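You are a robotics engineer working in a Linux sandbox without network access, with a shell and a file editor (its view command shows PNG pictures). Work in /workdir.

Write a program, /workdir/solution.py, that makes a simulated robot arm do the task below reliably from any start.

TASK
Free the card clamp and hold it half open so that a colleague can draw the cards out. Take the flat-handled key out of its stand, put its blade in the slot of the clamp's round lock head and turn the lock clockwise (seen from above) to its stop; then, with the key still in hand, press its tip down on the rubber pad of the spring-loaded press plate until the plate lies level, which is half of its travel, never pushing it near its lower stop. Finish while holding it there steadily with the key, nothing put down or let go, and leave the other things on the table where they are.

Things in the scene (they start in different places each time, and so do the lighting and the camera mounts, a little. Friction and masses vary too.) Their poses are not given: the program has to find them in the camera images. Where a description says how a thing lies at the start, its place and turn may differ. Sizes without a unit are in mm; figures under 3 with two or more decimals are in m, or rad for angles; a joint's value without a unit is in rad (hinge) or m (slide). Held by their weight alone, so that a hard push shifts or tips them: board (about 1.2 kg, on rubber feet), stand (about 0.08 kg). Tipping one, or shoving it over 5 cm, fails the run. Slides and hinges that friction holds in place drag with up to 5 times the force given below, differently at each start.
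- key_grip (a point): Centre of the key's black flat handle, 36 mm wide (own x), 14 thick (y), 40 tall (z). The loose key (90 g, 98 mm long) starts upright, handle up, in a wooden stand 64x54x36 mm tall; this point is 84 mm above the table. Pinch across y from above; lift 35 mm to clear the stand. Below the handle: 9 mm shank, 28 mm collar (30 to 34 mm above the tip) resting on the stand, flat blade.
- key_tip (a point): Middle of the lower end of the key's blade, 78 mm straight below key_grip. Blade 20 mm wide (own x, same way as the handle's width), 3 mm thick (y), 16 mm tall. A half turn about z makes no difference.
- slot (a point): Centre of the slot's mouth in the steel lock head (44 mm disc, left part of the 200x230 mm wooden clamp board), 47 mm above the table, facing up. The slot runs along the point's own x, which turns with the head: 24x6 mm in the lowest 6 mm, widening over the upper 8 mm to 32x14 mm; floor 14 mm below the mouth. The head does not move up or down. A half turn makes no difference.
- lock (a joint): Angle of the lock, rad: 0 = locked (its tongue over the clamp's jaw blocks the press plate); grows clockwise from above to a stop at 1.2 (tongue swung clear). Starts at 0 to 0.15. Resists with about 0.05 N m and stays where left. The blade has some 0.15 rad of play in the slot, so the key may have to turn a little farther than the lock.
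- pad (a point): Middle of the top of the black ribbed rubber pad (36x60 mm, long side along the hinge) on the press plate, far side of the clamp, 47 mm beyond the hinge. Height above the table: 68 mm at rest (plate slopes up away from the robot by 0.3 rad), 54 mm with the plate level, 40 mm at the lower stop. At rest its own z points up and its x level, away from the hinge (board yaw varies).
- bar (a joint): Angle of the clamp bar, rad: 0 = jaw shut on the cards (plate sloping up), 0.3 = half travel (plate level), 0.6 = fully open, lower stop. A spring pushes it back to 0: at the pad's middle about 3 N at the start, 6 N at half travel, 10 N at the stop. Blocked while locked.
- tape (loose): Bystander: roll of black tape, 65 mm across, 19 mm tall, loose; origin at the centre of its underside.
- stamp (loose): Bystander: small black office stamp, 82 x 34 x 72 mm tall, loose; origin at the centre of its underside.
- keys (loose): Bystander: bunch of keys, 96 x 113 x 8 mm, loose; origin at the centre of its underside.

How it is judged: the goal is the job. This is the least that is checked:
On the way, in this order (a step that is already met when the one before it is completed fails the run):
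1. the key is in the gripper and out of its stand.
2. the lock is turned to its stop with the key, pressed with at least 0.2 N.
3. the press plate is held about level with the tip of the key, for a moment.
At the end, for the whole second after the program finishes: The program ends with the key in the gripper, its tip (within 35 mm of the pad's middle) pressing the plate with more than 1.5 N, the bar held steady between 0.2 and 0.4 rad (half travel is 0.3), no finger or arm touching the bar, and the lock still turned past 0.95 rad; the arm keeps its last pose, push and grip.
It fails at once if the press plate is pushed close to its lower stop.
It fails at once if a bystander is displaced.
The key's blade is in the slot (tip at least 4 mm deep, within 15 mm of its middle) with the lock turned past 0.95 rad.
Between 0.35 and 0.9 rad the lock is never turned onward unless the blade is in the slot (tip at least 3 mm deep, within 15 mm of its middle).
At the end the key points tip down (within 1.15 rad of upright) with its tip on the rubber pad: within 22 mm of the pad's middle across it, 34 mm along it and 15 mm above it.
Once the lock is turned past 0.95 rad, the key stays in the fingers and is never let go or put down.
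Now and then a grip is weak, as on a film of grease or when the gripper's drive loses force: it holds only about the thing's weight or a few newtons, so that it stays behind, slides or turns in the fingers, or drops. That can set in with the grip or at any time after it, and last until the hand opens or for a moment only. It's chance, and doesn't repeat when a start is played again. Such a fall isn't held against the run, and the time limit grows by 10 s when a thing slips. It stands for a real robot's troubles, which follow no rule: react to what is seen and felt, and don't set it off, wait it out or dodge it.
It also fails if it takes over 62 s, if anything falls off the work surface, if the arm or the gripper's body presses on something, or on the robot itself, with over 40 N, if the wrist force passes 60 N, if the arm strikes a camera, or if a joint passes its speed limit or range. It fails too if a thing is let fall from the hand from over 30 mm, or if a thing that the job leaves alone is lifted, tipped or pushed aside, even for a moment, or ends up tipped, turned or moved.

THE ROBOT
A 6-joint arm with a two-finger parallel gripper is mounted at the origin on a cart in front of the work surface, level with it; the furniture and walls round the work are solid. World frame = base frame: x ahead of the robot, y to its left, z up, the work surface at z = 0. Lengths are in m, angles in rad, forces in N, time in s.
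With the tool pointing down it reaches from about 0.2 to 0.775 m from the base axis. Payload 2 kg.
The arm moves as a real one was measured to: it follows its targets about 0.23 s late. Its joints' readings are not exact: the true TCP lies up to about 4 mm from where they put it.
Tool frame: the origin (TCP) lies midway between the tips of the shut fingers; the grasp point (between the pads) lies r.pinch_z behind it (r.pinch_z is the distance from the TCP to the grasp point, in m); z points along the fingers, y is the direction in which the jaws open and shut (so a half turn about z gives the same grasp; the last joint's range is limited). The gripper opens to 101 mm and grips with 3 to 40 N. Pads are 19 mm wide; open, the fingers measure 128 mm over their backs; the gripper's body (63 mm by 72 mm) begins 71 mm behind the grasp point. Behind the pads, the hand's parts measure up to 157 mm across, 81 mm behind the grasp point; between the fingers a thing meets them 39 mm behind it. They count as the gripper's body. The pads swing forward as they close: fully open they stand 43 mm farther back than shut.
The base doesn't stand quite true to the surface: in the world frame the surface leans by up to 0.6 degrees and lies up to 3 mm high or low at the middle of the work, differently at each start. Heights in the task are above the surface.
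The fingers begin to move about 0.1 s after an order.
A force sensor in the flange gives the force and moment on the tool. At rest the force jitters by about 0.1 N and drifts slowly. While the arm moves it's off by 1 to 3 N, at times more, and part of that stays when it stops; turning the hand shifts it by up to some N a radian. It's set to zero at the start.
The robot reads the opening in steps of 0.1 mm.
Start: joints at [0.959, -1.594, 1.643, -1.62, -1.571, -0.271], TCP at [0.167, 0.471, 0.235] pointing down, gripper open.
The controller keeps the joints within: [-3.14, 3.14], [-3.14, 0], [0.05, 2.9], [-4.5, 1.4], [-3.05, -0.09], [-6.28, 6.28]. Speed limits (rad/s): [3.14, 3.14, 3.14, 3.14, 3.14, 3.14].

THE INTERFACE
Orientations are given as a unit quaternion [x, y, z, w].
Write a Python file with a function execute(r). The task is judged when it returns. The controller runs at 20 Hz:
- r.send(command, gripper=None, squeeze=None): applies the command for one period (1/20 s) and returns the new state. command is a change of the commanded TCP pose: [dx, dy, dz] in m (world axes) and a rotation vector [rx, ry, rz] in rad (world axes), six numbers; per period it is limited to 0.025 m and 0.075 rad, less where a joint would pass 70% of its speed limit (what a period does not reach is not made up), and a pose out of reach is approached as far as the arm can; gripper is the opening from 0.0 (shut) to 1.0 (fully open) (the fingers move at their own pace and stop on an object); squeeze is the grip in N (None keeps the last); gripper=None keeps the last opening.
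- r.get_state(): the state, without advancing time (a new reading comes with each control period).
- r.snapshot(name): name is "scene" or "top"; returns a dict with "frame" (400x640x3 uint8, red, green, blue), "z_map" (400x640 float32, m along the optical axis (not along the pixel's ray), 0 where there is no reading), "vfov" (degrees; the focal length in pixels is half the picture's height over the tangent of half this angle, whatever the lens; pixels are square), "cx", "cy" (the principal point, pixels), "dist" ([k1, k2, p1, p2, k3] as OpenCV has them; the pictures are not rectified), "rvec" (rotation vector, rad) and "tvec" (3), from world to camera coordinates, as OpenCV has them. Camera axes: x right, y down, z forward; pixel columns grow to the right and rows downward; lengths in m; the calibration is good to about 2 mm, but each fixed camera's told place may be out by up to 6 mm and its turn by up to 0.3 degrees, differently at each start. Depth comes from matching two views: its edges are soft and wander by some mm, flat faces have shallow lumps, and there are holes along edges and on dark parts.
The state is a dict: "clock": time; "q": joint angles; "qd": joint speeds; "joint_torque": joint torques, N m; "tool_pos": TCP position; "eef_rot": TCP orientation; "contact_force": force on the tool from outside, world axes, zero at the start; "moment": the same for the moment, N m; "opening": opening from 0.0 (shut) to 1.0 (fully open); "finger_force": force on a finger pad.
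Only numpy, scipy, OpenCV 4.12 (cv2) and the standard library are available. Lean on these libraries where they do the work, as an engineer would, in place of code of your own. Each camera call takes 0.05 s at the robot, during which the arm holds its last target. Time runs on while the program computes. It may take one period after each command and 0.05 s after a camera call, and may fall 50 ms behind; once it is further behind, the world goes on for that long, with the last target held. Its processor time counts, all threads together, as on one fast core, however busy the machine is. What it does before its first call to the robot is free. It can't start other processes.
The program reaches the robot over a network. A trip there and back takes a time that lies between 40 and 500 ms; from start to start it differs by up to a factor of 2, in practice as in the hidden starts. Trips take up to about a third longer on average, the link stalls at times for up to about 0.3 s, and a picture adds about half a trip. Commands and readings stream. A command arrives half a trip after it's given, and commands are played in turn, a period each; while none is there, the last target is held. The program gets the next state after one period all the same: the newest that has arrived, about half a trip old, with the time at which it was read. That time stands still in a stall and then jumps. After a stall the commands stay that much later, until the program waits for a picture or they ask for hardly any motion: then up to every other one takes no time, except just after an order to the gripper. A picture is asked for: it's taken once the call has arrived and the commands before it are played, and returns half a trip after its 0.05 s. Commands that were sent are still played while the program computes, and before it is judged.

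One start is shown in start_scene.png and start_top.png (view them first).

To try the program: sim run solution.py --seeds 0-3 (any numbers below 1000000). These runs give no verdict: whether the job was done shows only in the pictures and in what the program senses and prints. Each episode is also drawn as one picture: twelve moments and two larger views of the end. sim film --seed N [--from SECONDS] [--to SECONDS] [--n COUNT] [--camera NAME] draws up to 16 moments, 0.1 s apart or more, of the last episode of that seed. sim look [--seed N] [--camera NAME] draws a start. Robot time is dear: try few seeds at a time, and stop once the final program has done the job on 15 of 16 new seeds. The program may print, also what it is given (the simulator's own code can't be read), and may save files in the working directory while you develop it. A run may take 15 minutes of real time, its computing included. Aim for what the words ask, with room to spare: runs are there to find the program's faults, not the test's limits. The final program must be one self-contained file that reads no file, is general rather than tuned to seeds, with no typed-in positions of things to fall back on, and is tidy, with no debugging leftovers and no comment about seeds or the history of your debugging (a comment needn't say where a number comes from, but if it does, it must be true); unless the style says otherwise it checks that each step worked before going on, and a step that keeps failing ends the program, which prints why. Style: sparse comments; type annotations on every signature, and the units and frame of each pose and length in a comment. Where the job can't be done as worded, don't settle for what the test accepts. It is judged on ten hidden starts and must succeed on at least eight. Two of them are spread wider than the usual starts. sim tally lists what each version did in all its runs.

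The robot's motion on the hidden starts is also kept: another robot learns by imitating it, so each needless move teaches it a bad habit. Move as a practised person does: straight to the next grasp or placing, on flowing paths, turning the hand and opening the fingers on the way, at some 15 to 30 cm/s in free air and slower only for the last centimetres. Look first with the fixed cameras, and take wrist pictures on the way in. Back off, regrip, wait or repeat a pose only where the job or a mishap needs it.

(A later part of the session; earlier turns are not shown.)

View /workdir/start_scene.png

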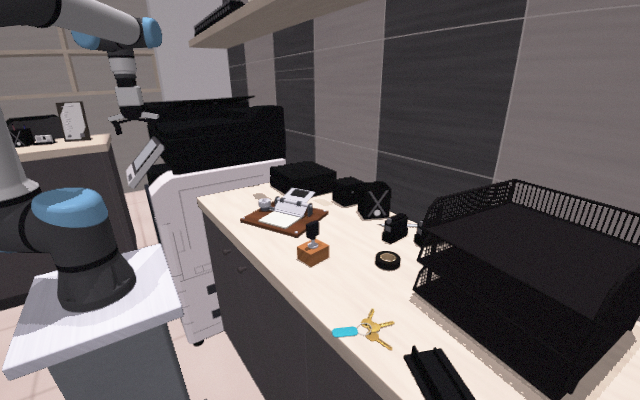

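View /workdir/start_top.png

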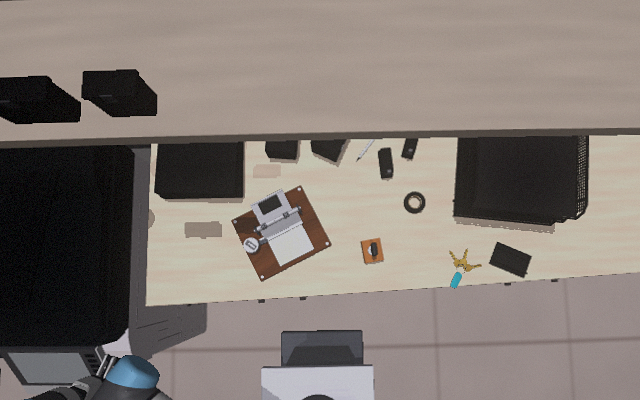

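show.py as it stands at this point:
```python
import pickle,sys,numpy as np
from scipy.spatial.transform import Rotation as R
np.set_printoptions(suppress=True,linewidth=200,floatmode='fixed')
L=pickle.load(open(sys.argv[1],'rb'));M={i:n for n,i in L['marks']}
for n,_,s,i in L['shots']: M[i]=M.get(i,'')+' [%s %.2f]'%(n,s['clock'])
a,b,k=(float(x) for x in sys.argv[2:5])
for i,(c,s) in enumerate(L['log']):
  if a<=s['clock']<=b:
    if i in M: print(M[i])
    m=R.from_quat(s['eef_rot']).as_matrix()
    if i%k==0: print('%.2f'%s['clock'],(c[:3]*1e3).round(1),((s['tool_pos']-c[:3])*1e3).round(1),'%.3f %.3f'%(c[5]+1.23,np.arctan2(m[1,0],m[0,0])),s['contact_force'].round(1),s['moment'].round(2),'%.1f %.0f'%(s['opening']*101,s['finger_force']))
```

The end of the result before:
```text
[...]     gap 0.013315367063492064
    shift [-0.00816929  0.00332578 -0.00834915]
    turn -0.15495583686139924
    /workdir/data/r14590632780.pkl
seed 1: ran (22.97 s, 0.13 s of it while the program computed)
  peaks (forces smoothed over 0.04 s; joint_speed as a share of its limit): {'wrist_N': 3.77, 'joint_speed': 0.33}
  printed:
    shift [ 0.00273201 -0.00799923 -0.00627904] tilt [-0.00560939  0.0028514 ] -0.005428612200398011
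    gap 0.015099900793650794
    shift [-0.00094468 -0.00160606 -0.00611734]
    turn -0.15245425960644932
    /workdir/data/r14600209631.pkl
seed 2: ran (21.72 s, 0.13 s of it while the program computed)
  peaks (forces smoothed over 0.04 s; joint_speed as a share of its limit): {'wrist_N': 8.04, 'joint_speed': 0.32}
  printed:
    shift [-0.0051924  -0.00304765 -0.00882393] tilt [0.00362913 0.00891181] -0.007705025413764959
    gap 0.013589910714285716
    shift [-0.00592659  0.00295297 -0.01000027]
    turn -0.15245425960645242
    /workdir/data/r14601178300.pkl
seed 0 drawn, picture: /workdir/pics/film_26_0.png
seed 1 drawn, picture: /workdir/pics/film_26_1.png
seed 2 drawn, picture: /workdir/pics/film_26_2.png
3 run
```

```bash
cd /workdir; python3 show.py data/r14590632780.pkl 3 30 2
```

View /workdir/pics/film_26_0.png

```text
3.05 [ 530.70000000 -142.10000000  176.70000000] [-41.40000000  72.80000000   7.50000000] 0.188 0.238 [ 3.30000000 -4.20000000  1.50000000] [-0.11000000 -0.14000000 -0.04000000] 50.0 0
3.15 [ 543.60000000 -163.80000000  172.80000000] [-39.60000000  69.50000000   9.20000000] 0.187 0.215 [ 4.20000000 -2.50000000 -0.70000000] [-0.11000000 -0.12000000 -0.04000000] 50.0 0
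3.25 [ 553.40000000 -180.40000000  164.60000000] [-34.90000000  61.40000000  14.90000000] 0.187 0.201 [ 4.00000000 -3.60000000  0.70000000] [-0.12000000 -0.15000000 -0.03000000] 50.0 0
3.35 [ 559.40000000 -190.50000000  153.20000000] [-27.30000000  48.30000000  23.00000000] 0.187 0.193 [ 3.30000000 -5.10000000  0.70000000] [-0.17000000 -0.16000000 -0.03000000] 50.0 0
3.45 [ 561.80000000 -194.50000000  142.10000000] [-18.20000000  32.50000000  28.00000000] 0.187 0.190 [ 3.40000000 -3.50000000  1.60000000] [-0.19000000 -0.17000000 -0.03000000] 50.0 0
3.55 [ 562.30000000 -195.40000000  134.70000000] [-10.30000000  18.60000000  26.70000000] 0.187 0.188 [ 4.60000000 -4.70000000 -0.90000000] [-0.20000000 -0.18000000 -0.05000000] 50.0 0
3.65 [ 562.40000000 -195.50000000  131.70000000] [-5.20000000  9.30000000 19.80000000] 0.187 0.188 [ 3.30000000 -3.50000000 -0.70000000] [-0.19000000 -0.16000000 -0.03000000] 50.0 0
down [top 3.85]
3.90 [ 562.10000000 -195.60000000  129.90000000] [-0.50000000  1.30000000  5.30000000] 0.187 0.187 [ 4.00000000 -3.70000000 -0.70000000] [-0.12000000 -0.13000000 -0.03000000] 50.0 0
4.00 [ 561.10000000 -196.00000000  121.20000000] [ 1.00000000  1.00000000 11.90000000] 0.187 0.187 [ 3.00000000 -2.60000000  0.00000000] [-0.11000000 -0.13000000 -0.04000000] 50.0 0
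4.10 [ 559.80000000 -196.50000000  109.30000000] [ 2.30000000  1.10000000 21.70000000] 0.187 0.187 [ 3.90000000 -3.40000000  0.60000000] [-0.09000000 -0.14000000 -0.04000000] 50.0 0
4.20 [ 558.80000000 -196.80000000   97.30000000] [ 2.90000000  1.10000000 28.40000000] 0.187 0.187 [ 4.40000000 -3.60000000  1.30000000] [-0.10000000 -0.13000000 -0.04000000] 50.0 0
4.30 [ 558.10000000 -197.10000000   85.40000000] [ 2.80000000  0.90000000 31.80000000] 0.187 0.187 [ 4.20000000 -3.50000000  0.80000000] [-0.11000000 -0.14000000 -0.05000000] 50.0 0
4.40 [ 557.70000000 -197.30000000   74.40000000] [ 2.20000000  0.60000000 32.40000000] 0.187 0.187 [ 2.80000000 -2.70000000  0.40000000] [-0.12000000 -0.14000000 -0.05000000] 50.0 0
4.50 [ 557.60000000 -197.30000000   67.70000000] [ 1.50000000  0.30000000 27.70000000] 0.187 0.187 [ 4.00000000 -3.20000000 -0.30000000] [-0.12000000 -0.13000000 -0.04000000] 50.0 0
4.60 [ 557.60000000 -197.30000000   65.60000000] [ 0.80000000  0.20000000 18.90000000] 0.187 0.187 [ 4.40000000 -2.70000000 -0.10000000] [-0.12000000 -0.13000000 -0.03000000] 50.0 0
4.70 [ 557.60000000 -197.30000000   65.60000000] [ 0.40000000  0.10000000 10.20000000] 0.187 0.187 [ 3.50000000 -3.80000000  0.20000000] [-0.11000000 -0.13000000 -0.04000000] 50.0 0
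close
4.80 [ 557.60000000 -197.30000000   65.60000000] [0.10000000 0.10000000 4.80000000] 0.187 0.187 [ 3.60000000 -3.40000000 -0.60000000] [-0.11000000 -0.13000000 -0.05000000] 50.0 0
4.90 [ 557.60000000 -197.30000000   65.60000000] [0.00000000 0.00000000 2.10000000] 0.187 0.187 [ 4.10000000 -3.30000000  0.00000000] [-0.10000000 -0.12000000 -0.05000000] 50.0 0
5.00 [ 557.60000000 -197.30000000   65.60000000] [0.00000000 0.00000000 0.90000000] 0.187 0.187 [ 3.80000000 -3.30000000 -0.10000000] [-0.12000000 -0.15000000 -0.03000000] 40.8 0
5.10 [ 557.60000000 -197.30000000   65.60000000] [-0.00000000  0.00000000  0.40000000] 0.187 0.187 [ 3.60000000 -3.30000000 -0.30000000] [-0.13000000 -0.13000000 -0.03000000] 28.0 0
5.20 [ 557.60000000 -197.30000000   65.60000000] [-0.00000000 -0.00000000  0.20000000] 0.187 0.187 [ 3.30000000 -5.30000000  1.40000000] [-0.43000000 -0.06000000 -0.04000000] 15.4 2
5.30 [ 557.60000000 -197.30000000   65.60000000] [ 0.20000000 -0.10000000  0.40000000] 0.187 0.187 [ 3.40000000 -2.80000000  4.30000000] [-0.01000000  0.06000000 -0.03000000] 13.3 31
5.40 [ 557.60000000 -197.30000000   65.60000000] [ 0.20000000 -0.10000000  0.40000000] 0.187 0.187 [ 3.00000000 -2.70000000  4.70000000] [ 0.01000000  0.11000000 -0.04000000] 13.3 31
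5.50 [ 557.60000000 -197.30000000   65.60000000] [ 0.20000000 -0.10000000  0.40000000] 0.187 0.187 [ 2.90000000 -2.90000000  4.70000000] [ 0.02000000  0.12000000 -0.05000000] 13.3 31
5.60 [ 557.60000000 -197.30000000   65.60000000] [ 0.20000000 -0.10000000  0.40000000] 0.187 0.187 [ 2.90000000 -3.30000000  4.90000000] [ 0.02000000  0.14000000 -0.04000000] 13.3 31
lift
5.70 [ 557.60000000 -197.30000000   67.30000000] [ 0.20000000 -0.10000000 -1.30000000] 0.187 0.187 [ 2.80000000 -2.70000000  5.00000000] [ 0.03000000  0.13000000 -0.05000000] 13.3 31
5.80 [ 557.60000000 -197.30000000   76.10000000] [  0.20000000  -0.10000000 -10.10000000] 0.187 0.187 [ 3.50000000 -3.10000000  3.40000000] [-0.07000000 -0.01000000 -0.03000000] 13.3 31
5.90 [ 557.60000000 -197.30000000   91.80000000] [ -0.10000000   0.10000000 -24.90000000] 0.187 0.187 [ 3.80000000 -3.90000000 -0.90000000] [-0.12000000 -0.13000000 -0.03000000] 13.3 30
6.00 [ 557.60000000 -197.30000000  114.60000000] [ -0.20000000   0.10000000 -42.70000000] 0.187 0.187 [ 4.80000000 -2.50000000 -1.20000000] [-0.10000000 -0.13000000 -0.04000000] 13.3 30
6.10 [ 556.80000000 -193.30000000  142.60000000] [  0.70000000  -3.90000000 -60.10000000] 0.188 0.187 [ 4.20000000 -2.30000000 -1.50000000] [-0.11000000 -0.12000000 -0.04000000] 13.3 30
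6.20 [ 553.70000000 -176.80000000  165.60000000] [  4.00000000 -20.40000000 -66.20000000] 0.194 0.187 [ 3.60000000 -3.70000000 -1.30000000] [-0.17000000 -0.14000000 -0.04000000] 13.3 30
6.30 [ 548.60000000 -150.20000000  175.30000000] [  9.00000000 -44.50000000 -53.70000000] 0.209 0.188 [ 2.40000000 -5.90000000 -1.10000000] [-0.27000000 -0.16000000 -0.03000000] 13.3 30
6.40 [ 543.20000000 -121.80000000  176.30000000] [ 12.90000000 -63.30000000 -32.40000000] 0.230 0.191 [ 3.60000000 -4.40000000 -1.50000000] [-0.32000000 -0.16000000 -0.04000000] 13.3 30
6.50 [537.70000000 -93.30000000 176.60000000] [ 15.10000000 -73.60000000 -16.30000000] 0.256 0.201 [ 2.00000000 -4.60000000 -0.90000000] [-0.24000000 -0.13000000 -0.04000000] 13.3 30
6.60 [532.30000000 -64.80000000 176.80000000] [ 16.10000000 -78.20000000  -7.60000000] 0.284 0.217 [ 3.10000000 -4.70000000 -1.00000000] [-0.19000000 -0.14000000 -0.05000000] 13.3 30
6.70 [526.90000000 -36.30000000 177.10000000] [ 16.50000000 -80.20000000  -3.60000000] 0.314 0.237 [ 6.30000000 -3.80000000  0.70000000] [-0.13000000 -0.14000000 -0.04000000] 13.3 30
6.80 [521.40000000  -7.90000000 177.40000000] [ 16.80000000 -81.00000000  -1.90000000] 0.342 0.262 [ 3.20000000 -4.00000000 -1.30000000] [-0.12000000 -0.12000000 -0.04000000] 13.3 30
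6.90 [516.00000000  20.60000000 177.60000000] [ 16.90000000 -81.40000000  -1.20000000] 0.368 0.289 [ 2.60000000 -3.30000000  1.80000000] [-0.12000000 -0.12000000 -0.03000000] 13.3 30
7.00 [510.50000000  49.10000000 177.90000000] [ 17.00000000 -81.50000000  -0.90000000] 0.390 0.317 [ 3.60000000 -2.70000000 -0.20000000] [-0.11000000 -0.11000000 -0.03000000] 13.3 30
7.10 [505.10000000  77.60000000 178.20000000] [ 17.00000000 -81.60000000  -0.80000000] 0.405 0.344 [ 4.10000000 -2.10000000  0.40000000] [-0.10000000 -0.11000000 -0.03000000] 13.3 30
7.20 [499.80000000 105.50000000 177.70000000] [ 16.90000000 -81.10000000  -0.00000000] 0.412 0.368 [ 2.70000000 -2.70000000 -0.50000000] [-0.09000000 -0.11000000 -0.03000000] 13.3 30
7.30 [495.40000000 128.60000000 170.90000000] [ 15.90000000 -75.80000000   7.00000000] 0.413 0.387 [ 3.30000000 -2.60000000 -1.40000000] [-0.10000000 -0.11000000 -0.03000000] 13.3 30
7.40 [492.60000000 143.10000000 157.60000000] [ 13.40000000 -62.50000000  19.80000000] 0.413 0.400 [ 2.90000000 -1.50000000  1.30000000] [-0.04000000 -0.11000000 -0.03000000] 13.3 30
7.50 [491.40000000 149.30000000 143.40000000] [  9.70000000 -43.60000000  30.20000000] 0.413 0.407 [ 2.90000000 -1.40000000  0.20000000] [ 0.04000000 -0.10000000 -0.03000000] 13.3 30
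7.60 [491.10000000 151.20000000 132.60000000] [  6.10000000 -26.00000000  32.70000000] 0.413 0.410 [ 3.20000000 -1.20000000 -1.20000000] [ 0.06000000 -0.09000000 -0.05000000] 13.3 30
7.70 [491.00000000 151.50000000 126.00000000] [  3.30000000 -13.60000000  28.00000000] 0.413 0.412 [ 3.00000000 -1.10000000 -1.60000000] [ 0.04000000 -0.09000000 -0.03000000] 13.3 30
7.80 [491.00000000 151.60000000 123.90000000] [ 1.60000000 -6.50000000 19.00000000] 0.413 0.413 [ 3.60000000 -1.10000000 -0.80000000] [-0.01000000 -0.10000000 -0.02000000] 13.3 30
insert [top 7.95] [scene 8.11]
8.21 [489.80000000 153.50000000 120.30000000] [ 1.20000000 -2.10000000  4.40000000] 0.413 0.413 [ 3.00000000 -1.90000000 -0.30000000] [-0.09000000 -0.12000000 -0.04000000] 13.3 30
8.31 [488.30000000 155.60000000 116.00000000] [ 2.60000000 -4.00000000  7.90000000] 0.413 0.413 [ 3.10000000 -2.60000000 -0.20000000] [-0.08000000 -0.12000000 -0.03000000] 13.3 30
8.41 [487.60000000 156.70000000 113.90000000] [ 2.70000000 -4.10000000  8.00000000] 0.413 0.413 [ 3.10000000 -2.60000000 -0.20000000] [-0.09000000 -0.12000000 -0.02000000] 13.3 30
8.51 [487.60000000 156.70000000 113.20000000] [ 1.70000000 -2.60000000  5.80000000] 0.413 0.413 [ 3.30000000 -1.30000000 -0.90000000] [-0.07000000 -0.13000000 -0.05000000] 13.3 30
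8.61 [487.60000000 156.70000000 111.70000000] [ 0.80000000 -1.30000000  4.70000000] 0.413 0.413 [ 3.20000000 -2.90000000 -1.30000000] [-0.07000000 -0.10000000 -0.03000000] 13.3 30
8.71 [487.60000000 156.70000000 110.20000000] [ 0.30000000 -0.60000000  4.40000000] 0.413 0.413 [ 3.40000000 -2.80000000 -0.30000000] [-0.07000000 -0.12000000 -0.02000000] 13.3 30
8.81 [487.60000000 156.70000000 108.70000000] [ 0.10000000 -0.30000000  4.30000000] 0.413 0.413 [ 3.50000000 -2.30000000 -0.90000000] [-0.08000000 -0.10000000 -0.03000000] 13.3 30
8.91 [487.60000000 156.70000000 107.20000000] [ 0.00000000 -0.10000000  4.30000000] 0.413 0.413 [ 3.20000000 -2.60000000 -0.50000000] [-0.07000000 -0.12000000 -0.03000000] 13.3 30
9.01 [487.60000000 156.70000000 105.70000000] [-0.00000000 -0.00000000  4.30000000] 0.413 0.413 [ 3.20000000 -2.30000000 -0.30000000] [-0.09000000 -0.12000000 -0.03000000] 13.3 30
9.11 [487.60000000 156.70000000 104.20000000] [ 0.00000000 -0.10000000  4.30000000] 0.413 0.413 [ 3.10000000 -3.50000000  0.20000000] [-0.45000000 -0.27000000 -0.03000000] 13.3 30
9.21 [487.60000000 156.70000000 102.70000000] [ 0.20000000 -0.30000000  4.40000000] 0.413 0.412 [ 3.70000000 -5.00000000  1.10000000] [-0.93000000 -0.48000000 -0.03000000] 13.3 30
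9.31 [487.60000000 156.70000000 101.20000000] [ 0.40000000 -0.50000000  4.60000000] 0.413 0.412 [ 4.80000000 -6.20000000  2.50000000] [-1.44000000 -0.70000000 -0.04000000] 13.3 30
9.41 [487.60000000 156.70000000  99.90000000] [ 0.50000000 -0.60000000  4.40000000] 0.413 0.412 [ 5.10000000 -6.90000000  4.10000000] [-1.95000000 -0.92000000 -0.05000000] 13.3 30
hit
9.51 [487.60000000 156.70000000  99.90000000] [ 0.70000000 -0.80000000  3.10000000] 0.413 0.412 [ 6.00000000 -7.90000000  4.40000000] [-2.40000000 -1.16000000 -0.05000000] 13.3 30
9.61 [487.60000000 156.70000000  99.90000000] [ 0.90000000 -1.00000000  2.00000000] 0.413 0.412 [ 6.80000000 -9.60000000  6.00000000] [-2.86000000 -1.31000000 -0.06000000] 13.3 30
9.71 [487.60000000 156.70000000  99.90000000] [ 0.90000000 -1.10000000  1.30000000] 0.413 0.412 [ 6.20000000 -9.60000000  6.50000000] [-2.93000000 -1.30000000 -0.05000000] 13.2 31
9.81 [487.60000000 156.70000000  99.90000000] [ 0.50000000 -0.80000000  0.50000000] 0.413 0.412 [ 5.60000000 -7.80000000  0.70000000] [-2.11000000 -1.06000000 -0.04000000] 13.2 31
9.91 [487.60000000 156.70000000  99.90000000] [ 0.50000000 -0.80000000  0.30000000] 0.413 0.412 [ 5.50000000 -7.80000000  0.90000000] [-2.12000000 -1.02000000 -0.05000000] 13.2 31
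10.01 [487.60000000 156.70000000  99.90000000] [ 0.50000000 -0.80000000  0.30000000] 0.413 0.412 [ 5.60000000 -7.80000000  1.10000000] [-2.15000000 -1.01000000 -0.05000000] 13.2 31
10.11 [487.60000000 156.70000000 101.90000000] [ 0.50000000 -0.80000000 -1.80000000] 0.413 0.412 [ 5.30000000 -7.70000000  1.10000000] [-2.15000000 -1.01000000 -0.05000000] 13.2 31
10.21 [487.60000000 156.70000000 102.90000000] [ 0.40000000 -0.80000000 -2.60000000] 0.413 0.412 [ 5.70000000 -7.30000000 -1.90000000] [-2.03000000 -1.11000000 -0.04000000] 13.2 30
10.31 [487.60000000 156.70000000 102.90000000] [ 0.20000000 -0.70000000 -1.90000000] 0.413 0.412 [ 5.20000000 -7.30000000 -1.90000000] [-1.80000000 -0.84000000 -0.05000000] 13.2 30
10.41 [487.60000000 156.70000000 102.90000000] [ 0.20000000 -0.60000000 -0.90000000] 0.413 0.412 [ 4.10000000 -5.40000000  0.30000000] [-1.36000000 -0.59000000 -0.04000000] 13.2 31
10.51 [487.60000000 156.70000000 102.90000000] [ 0.20000000 -0.40000000 -0.40000000] 0.413 0.412 [ 4.50000000 -4.90000000 -0.10000000] [-1.15000000 -0.55000000 -0.04000000] 13.2 31
10.61 [487.60000000 156.70000000 102.90000000] [ 0.20000000 -0.40000000 -0.10000000] 0.413 0.412 [ 4.30000000 -4.90000000 -0.40000000] [-1.07000000 -0.54000000 -0.03000000] 13.2 31
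10.71 [487.60000000 156.70000000 102.90000000] [ 0.20000000 -0.40000000 -0.00000000] 0.413 0.412 [ 4.50000000 -4.70000000 -0.50000000] [-1.04000000 -0.56000000 -0.05000000] 13.2 31
turn
10.81 [487.60000000 156.70000000 102.90000000] [ 0.20000000 -0.40000000  0.00000000] 0.323 0.412 [ 4.40000000 -4.60000000 -0.10000000] [-1.03000000 -0.55000000 -0.03000000] 13.2 31
10.91 [487.60000000 156.70000000 102.90000000] [ 0.20000000 -0.40000000  0.00000000] 0.233 0.403 [ 5.20000000 -4.80000000 -0.40000000] [-0.99000000 -0.52000000 -0.03000000] 13.2 31
11.01 [487.60000000 156.70000000 102.90000000] [ 0.20000000 -0.40000000  0.00000000] 0.143 0.360 [ 4.50000000 -5.00000000 -0.50000000] [-1.02000000 -0.48000000 -0.02000000] 13.2 31
11.11 [487.60000000 156.70000000 102.90000000] [ 0.20000000 -0.40000000  0.00000000] 0.053 0.293 [ 4.30000000 -6.40000000 -0.70000000] [-1.20000000 -0.46000000 -0.01000000] 13.2 31
11.21 [487.60000000 156.70000000 102.90000000] [ 0.20000000 -0.50000000  0.10000000] -0.037 0.214 [ 4.20000000 -5.50000000 -0.70000000] [-1.44000000 -0.48000000 -0.02000000] 13.2 31
11.31 [487.60000000 156.70000000 102.90000000] [ 0.20000000 -0.60000000  0.10000000] -0.127 0.129 [ 4.60000000 -8.40000000  0.50000000] [-1.73000000 -0.51000000 -0.02000000] 13.2 31
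11.41 [487.60000000 156.70000000 102.90000000] [ 0.30000000 -0.60000000  0.10000000] -0.217 0.041 [ 5.50000000 -9.40000000  0.40000000] [-1.77000000 -0.47000000  0.00000000] 13.2 30
11.51 [487.60000000 156.70000000 102.90000000] [ 0.40000000 -0.50000000  0.30000000] -0.307 -0.048 [ 4.50000000 -7.80000000  3.60000000] [-1.43000000 -0.26000000  0.11000000] 13.2 30
11.61 [487.60000000 156.70000000 102.90000000] [ 0.40000000 -0.30000000  0.40000000] -0.397 -0.138 [ 3.30000000 -7.40000000  5.40000000] [-0.94000000 -0.13000000  0.13000000] 13.2 30
11.71 [487.60000000 156.70000000 102.90000000] [ 0.40000000 -0.10000000  0.40000000] -0.484 -0.228 [ 3.80000000 -6.40000000  5.80000000] [-0.44000000 -0.08000000  0.12000000] 13.2 30
11.81 [487.60000000 156.70000000 102.90000000] [0.40000000 0.10000000 0.50000000] -0.556 -0.317 [ 3.60000000 -5.30000000  5.90000000] [ 0.14000000 -0.16000000  0.14000000] 13.2 30
11.91 [487.60000000 156.70000000 102.90000000] [0.40000000 0.30000000 0.50000000] -0.614 -0.404 [ 4.90000000 -4.40000000  6.30000000] [ 0.61000000 -0.25000000  0.13000000] 13.2 30
12.01 [487.60000000 156.70000000 102.90000000] [0.40000000 0.50000000 0.50000000] -0.662 -0.484 [ 4.30000000 -4.00000000  4.40000000] [ 1.11000000 -0.38000000  0.13000000] 13.2 30
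12.11 [487.60000000 156.70000000 102.90000000] [0.50000000 0.60000000 0.60000000] -0.700 -0.552 [ 4.80000000 -2.80000000  5.90000000] [ 1.48000000 -0.49000000  0.14000000] 13.2 31
12.21 [487.60000000 156.70000000 102.90000000] [0.50000000 0.80000000 0.60000000] -0.731 -0.609 [ 4.60000000 -2.60000000  6.50000000] [ 1.78000000 -0.62000000  0.14000000] 13.2 31
12.31 [487.60000000 156.70000000 102.90000000] [0.60000000 0.80000000 0.70000000] -0.756 -0.657 [ 4.90000000 -1.60000000  6.10000000] [ 2.01000000 -0.73000000  0.14000000] 13.2 31
12.41 [487.60000000 156.70000000 102.90000000] [0.60000000 0.90000000 0.70000000] -0.776 -0.695 [ 4.50000000 -0.80000000  5.50000000] [ 2.21000000 -0.87000000  0.14000000] 13.2 31
12.51 [487.60000000 156.70000000 102.90000000] [0.70000000 1.00000000 0.70000000] -0.792 -0.727 [ 5.40000000 -0.10000000  5.70000000] [ 2.34000000 -0.96000000  0.15000000] 13.2 31
12.61 [487.60000000 156.70000000 102.90000000] [0.70000000 1.00000000 0.70000000] -0.807 -0.752 [ 5.40000000 -0.30000000  6.20000000] [ 2.47000000 -1.04000000  0.14000000] 13.2 31
12.71 [487.60000000 156.70000000 102.90000000] [0.70000000 1.10000000 0.80000000] -0.822 -0.773 [ 5.50000000 -1.00000000  6.50000000] [ 2.53000000 -1.09000000  0.14000000] 13.2 31
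12.81 [487.60000000 156.70000000 102.90000000] [0.80000000 1.10000000 0.80000000] -0.837 -0.791 [6.00000000 0.20000000 6.10000000] [ 2.64000000 -1.16000000  0.15000000] 13.2 31
12.91 [487.60000000 156.70000000 102.90000000] [0.80000000 1.10000000 0.80000000] -0.852 -0.807 [ 5.90000000 -0.80000000  5.90000000] [ 2.66000000 -1.25000000  0.13000000] 13.2 31
13.01 [487.60000000 156.70000000 102.90000000] [0.80000000 1.20000000 0.80000000] -0.867 -0.823 [ 6.40000000 -0.90000000  6.20000000] [ 2.80000000 -1.31000000  0.14000000] 13.2 31
13.11 [487.60000000 156.70000000 102.90000000] [0.80000000 1.20000000 0.80000000] -0.882 -0.838 [6.20000000 0.00000000 6.00000000] [ 2.82000000 -1.34000000  0.14000000] 13.2 31
13.21 [487.60000000 156.70000000 102.90000000] [0.80000000 1.20000000 0.80000000] -0.897 -0.853 [ 6.30000000 -0.20000000  6.40000000] [ 2.91000000 -1.37000000  0.15000000] 13.2 31
13.31 [487.60000000 156.70000000 102.90000000] [0.90000000 1.30000000 0.80000000] -0.912 -0.868 [ 6.30000000 -0.10000000  5.90000000] [ 3.02000000 -1.44000000  0.13000000] 13.2 31
13.41 [487.60000000 156.70000000 102.90000000] [0.90000000 1.30000000 0.90000000] -0.927 -0.883 [6.20000000 0.10000000 6.30000000] [ 3.07000000 -1.48000000  0.15000000] 13.2 31
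13.51 [487.60000000 156.70000000 102.90000000] [0.90000000 1.30000000 0.90000000] -0.942 -0.898 [6.10000000 0.90000000 6.10000000] [ 3.16000000 -1.59000000  0.15000000] 13.2 31
13.61 [487.60000000 156.70000000 102.90000000] [1.00000000 1.30000000 0.90000000] -0.957 -0.913 [6.60000000 0.60000000 6.10000000] [ 3.19000000 -1.65000000  0.15000000] 13.2 31
13.71 [487.60000000 156.70000000 102.90000000] [1.00000000 1.40000000 0.90000000] -0.972 -0.928 [6.50000000 0.40000000 6.00000000] [ 3.27000000 -1.74000000  0.15000000] 13.2 31
13.81 [487.60000000 156.70000000 102.90000000] [1.00000000 1.40000000 0.90000000] -0.987 -0.943 [6.30000000 0.50000000 6.60000000] [ 3.30000000 -1.77000000  0.14000000] 13.2 31
13.91 [487.60000000 156.70000000 102.90000000] [1.00000000 1.40000000 1.00000000] -1.002 -0.958 [6.60000000 0.80000000 6.70000000] [ 3.38000000 -1.85000000  0.16000000] 13.2 31
14.01 [487.60000000 156.70000000 102.90000000] [1.00000000 1.30000000 1.00000000] -1.017 -0.973 [ 6.00000000 -0.30000000  7.20000000] [ 2.93000000 -1.64000000  0.16000000] 13.2 31
stop
14.11 [487.60000000 156.70000000 102.90000000] [1.00000000 1.30000000 1.00000000] -1.017 -0.988 [6.60000000 0.30000000 6.90000000] [ 3.13000000 -1.79000000  0.14000000] 13.2 31
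14.21 [487.60000000 156.70000000 102.90000000] [1.10000000 1.30000000 1.00000000] -1.017 -1.002 [7.00000000 0.20000000 6.70000000] [ 3.20000000 -1.88000000  0.16000000] 13.2 31
14.31 [487.60000000 156.70000000 102.90000000] [1.10000000 1.30000000 1.00000000] -1.017 -1.010 [6.80000000 0.30000000 6.40000000] [ 3.23000000 -1.92000000  0.15000000] 13.2 31
14.41 [487.60000000 156.70000000 102.90000000] [1.10000000 1.30000000 1.00000000] -1.017 -1.013 [6.90000000 0.30000000 6.30000000] [ 3.24000000 -1.94000000  0.14000000] 13.2 31
14.51 [487.60000000 156.70000000 102.90000000] [1.10000000 1.30000000 1.00000000] -1.017 -1.015 [7.00000000 0.50000000 6.60000000] [ 3.25000000 -1.95000000  0.15000000] 13.2 31
 [scene 14.66]
14.76 [487.60000000 156.70000000 102.90000000] [1.10000000 1.40000000 1.00000000] -0.957 -1.016 [7.00000000 0.10000000 6.10000000] [ 3.26000000 -1.95000000  0.16000000] 13.2 31
14.86 [487.60000000 156.70000000 102.90000000] [1.10000000 1.30000000 1.00000000] -0.897 -1.010 [ 6.40000000 -0.20000000  6.00000000] [ 3.20000000 -1.88000000  0.10000000] 13.2 31
out
14.96 [487.70000000 156.60000000 108.20000000] [ 1.00000000  1.40000000 -4.30000000] -0.897 -0.982 [ 5.90000000 -0.10000000  7.10000000] [ 3.03000000 -1.61000000  0.05000000] 13.2 31
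15.06 [488.30000000 155.60000000 119.10000000] [  0.10000000   2.30000000 -15.00000000] -0.897 -0.944 [ 5.80000000 -0.70000000  2.40000000] [ 2.59000000 -1.48000000  0.03000000] 13.2 30
15.16 [489.80000000 153.10000000 130.20000000] [ -1.90000000   4.20000000 -23.70000000] -0.897 -0.920 [ 3.40000000 -4.70000000 -1.00000000] [ 0.96000000 -0.71000000 -0.05000000] 13.2 30
15.26 [492.40000000 148.70000000 140.40000000] [ -4.40000000   7.40000000 -27.70000000] -0.897 -0.907 [ 2.30000000 -8.40000000 -2.00000000] [-0.28000000 -0.06000000 -0.09000000] 13.2 30
15.36 [496.20000000 142.20000000 149.10000000] [ -7.20000000  12.10000000 -27.40000000] -0.908 -0.902 [ 3.00000000 -8.90000000 -2.00000000] [-0.25000000 -0.07000000 -0.09000000] 13.2 30
15.46 [501.10000000 134.10000000 155.50000000] [-10.10000000  17.20000000 -24.10000000] -0.965 -0.900 [ 3.10000000 -7.10000000 -0.30000000] [-0.23000000 -0.05000000 -0.07000000] 13.2 30
15.56 [506.60000000 124.90000000 159.70000000] [-12.60000000  21.60000000 -19.10000000] -1.058 -0.908 [ 2.60000000 -9.30000000 -0.90000000] [-0.26000000 -0.07000000 -0.08000000] 13.2 30
15.66 [512.30000000 115.20000000 161.90000000] [-14.50000000  24.70000000 -13.50000000] -1.175 -0.940 [ 4.20000000 -9.10000000 -1.70000000] [-0.25000000 -0.07000000 -0.09000000] 13.2 30
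15.76 [518.20000000 105.40000000 162.70000000] [-15.60000000  26.70000000  -8.40000000] -1.304 -1.004 [ 3.90000000 -8.30000000 -1.10000000] [-0.27000000 -0.06000000 -0.08000000] 13.2 30
15.86 [524.10000000  95.50000000 162.80000000] [-16.30000000  27.80000000  -4.50000000] -1.431 -1.095 [ 2.70000000 -8.10000000 -1.70000000] [-0.28000000 -0.07000000 -0.08000000] 13.2 30
15.96 [530.00000000  85.70000000 162.30000000] [-16.60000000  28.30000000  -1.60000000] -1.544 -1.204 [ 1.80000000 -8.40000000 -1.60000000] [-0.31000000 -0.06000000 -0.08000000] 13.2 30
16.06 [535.80000000  75.90000000 160.90000000] [-16.70000000  28.40000000   0.80000000] -1.631 -1.323 [  2.20000000 -10.10000000  -0.50000000] [-0.31000000 -0.02000000 -0.08000000] 13.2 30
16.16 [541.50000000  66.30000000 158.20000000] [-16.60000000  28.20000000   3.80000000] -1.678 -1.438 [ 0.30000000 -9.70000000 -0.60000000] [-0.32000000 -0.00000000 -0.09000000] 13.2 30
16.26 [546.80000000  57.40000000 153.20000000] [-16.00000000  27.30000000   8.20000000] -1.683 -1.537 [  0.20000000 -10.40000000  -1.50000000] [-0.33000000  0.02000000 -0.09000000] 13.2 30
16.36 [550.30000000  51.50000000 145.20000000] [-13.80000000  23.60000000  14.50000000] -1.683 -1.609 [  0.40000000 -11.00000000  -1.00000000] [-0.33000000  0.01000000 -0.08000000] 13.2 30
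16.46 [551.20000000  50.00000000 138.80000000] [-9.20000000 15.90000000 17.30000000] -1.683 -1.649 [ -1.30000000 -10.70000000   0.30000000] [-0.36000000  0.00000000 -0.08000000] 13.2 30
16.56 [551.30000000  49.90000000 136.70000000] [-5.00000000  8.70000000 13.80000000] -1.683 -1.668 [ -1.30000000 -10.60000000  -1.00000000] [-0.40000000 -0.02000000 -0.09000000] 13.2 30
press [scene 16.76]
16.81 [551.30000000  49.90000000 135.90000000] [-0.80000000  1.20000000  3.20000000] -1.683 -1.682 [-0.80000000 -9.60000000 -0.80000000] [-0.35000000  0.01000000 -0.09000000] 13.2 30
16.91 [551.30000000  49.90000000 134.40000000] [-0.50000000  0.50000000  3.30000000] -1.683 -1.683 [ -0.30000000 -10.20000000  -0.60000000] [-0.36000000  0.01000000 -0.09000000] 13.2 30
17.01 [551.50000000  49.90000000 132.90000000] [-0.40000000  0.20000000  3.70000000] -1.683 -1.683 [ -0.60000000 -10.50000000  -0.50000000] [-0.35000000  0.03000000 -0.08000000] 13.2 30
17.11 [551.70000000  49.90000000 131.40000000] [-0.50000000  0.10000000  4.00000000] -1.683 -1.683 [-0.80000000 -9.70000000  0.40000000] [-0.35000000  0.02000000 -0.08000000] 13.2 30
17.21 [551.90000000  49.80000000 129.90000000] [-0.60000000  0.10000000  4.10000000] -1.683 -1.683 [ -0.60000000 -10.10000000  -1.00000000] [-0.34000000  0.02000000 -0.09000000] 13.2 30
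17.31 [552.20000000  49.80000000 128.50000000] [-0.70000000  0.10000000  4.10000000] -1.683 -1.683 [ -1.40000000 -10.10000000  -0.80000000] [-0.35000000  0.03000000 -0.09000000] 13.2 30
17.41 [552.50000000  49.80000000 127.00000000] [-0.80000000  0.10000000  4.20000000] -1.683 -1.683 [ -0.60000000 -10.20000000  -1.10000000] [-0.36000000  0.02000000 -0.10000000] 13.2 30
17.51 [552.80000000  49.70000000 125.50000000] [-0.90000000  0.10000000  4.10000000] -1.683 -1.683 [ -0.90000000 -10.60000000  -1.20000000] [-0.37000000  0.03000000 -0.11000000] 13.2 30
17.61 [553.20000000  49.70000000 124.10000000] [-1.00000000  0.10000000  4.10000000] -1.683 -1.683 [-1.20000000 -9.50000000 -0.90000000] [-0.33000000  0.06000000 -0.09000000] 13.2 30
17.71 [553.60000000  49.60000000 122.60000000] [-0.90000000  0.10000000  4.40000000] -1.683 -1.683 [ -2.10000000 -10.00000000   2.90000000] [-0.28000000  0.16000000 -0.11000000] 13.2 31
17.81 [554.00000000  49.60000000 121.20000000] [-0.90000000  0.10000000  4.50000000] -1.683 -1.683 [-0.90000000 -9.70000000  3.70000000] [-0.27000000 -0.05000000 -0.09000000] 13.2 31
17.91 [554.50000000  49.50000000 119.80000000] [-0.80000000  0.10000000  4.60000000] -1.683 -1.683 [-0.30000000 -9.30000000  4.00000000] [-0.25000000 -0.22000000 -0.09000000] 13.2 31
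18.01 [554.90000000  49.50000000 118.30000000] [-0.80000000  0.10000000  4.60000000] -1.683 -1.683 [-0.10000000 -9.50000000  5.00000000] [-0.22000000 -0.34000000 -0.08000000] 13.2 31
18.11 [555.40000000  49.40000000 116.90000000] [-0.80000000  0.10000000  4.70000000] -1.683 -1.683 [ 0.10000000 -9.40000000  5.20000000] [-0.20000000 -0.40000000 -0.07000000] 13.2 31
18.21 [555.90000000  49.40000000 115.50000000] [-0.90000000  0.20000000  4.70000000] -1.683 -1.683 [-0.50000000 -9.70000000  5.10000000] [-0.19000000 -0.36000000 -0.09000000] 13.2 31
18.31 [556.00000000  49.40000000 115.20000000] [-0.50000000  0.10000000  3.60000000] -1.683 -1.683 [-0.10000000 -9.90000000  6.20000000] [-0.16000000 -0.27000000 -0.10000000] 13.2 31
18.41 [556.00000000  49.40000000 115.20000000] [-0.10000000  0.10000000  2.20000000] -1.683 -1.683 [-0.40000000 -9.70000000  6.40000000] [-0.15000000 -0.16000000 -0.10000000] 13.2 31
18.51 [556.00000000  49.40000000 115.20000000] [0.10000000 0.10000000 1.30000000] -1.683 -1.683 [-0.70000000 -9.40000000  6.40000000] [-0.14000000 -0.07000000 -0.09000000] 13.2 31
18.61 [556.00000000  49.40000000 115.20000000] [0.30000000 0.00000000 0.90000000] -1.683 -1.683 [-1.00000000 -9.60000000  6.40000000] [-0.14000000  0.01000000 -0.10000000] 13.2 31
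18.71 [556.00000000  49.40000000 115.20000000] [0.30000000 0.00000000 0.70000000] -1.683 -1.683 [-0.80000000 -9.30000000  6.50000000] [-0.14000000  0.04000000 -0.09000000] 13.2 31
18.81 [556.00000000  49.40000000 115.20000000] [0.40000000 0.00000000 0.60000000] -1.683 -1.683 [-0.80000000 -9.40000000  6.60000000] [-0.12000000  0.06000000 -0.10000000] 13.2 31
18.91 [556.00000000  49.40000000 115.20000000] [0.40000000 0.00000000 0.60000000] -1.683 -1.683 [-0.80000000 -9.50000000  6.40000000] [-0.12000000  0.08000000 -0.09000000] 13.2 31
19.01 [556.00000000  49.40000000 115.20000000] [0.40000000 0.00000000 0.60000000] -1.683 -1.683 [-1.10000000 -9.50000000  6.10000000] [-0.13000000  0.05000000 -0.09000000] 13.2 31
19.11 [556.00000000  49.40000000 115.20000000] [0.40000000 0.00000000 0.50000000] -1.683 -1.683 [-0.90000000 -9.70000000  6.50000000] [-0.13000000  0.06000000 -0.11000000] 13.2 31
19.21 [556.00000000  49.40000000 115.20000000] [0.40000000 0.00000000 0.50000000] -1.683 -1.683 [-1.00000000 -9.60000000  6.10000000] [-0.13000000  0.07000000 -0.08000000] 13.2 31
```

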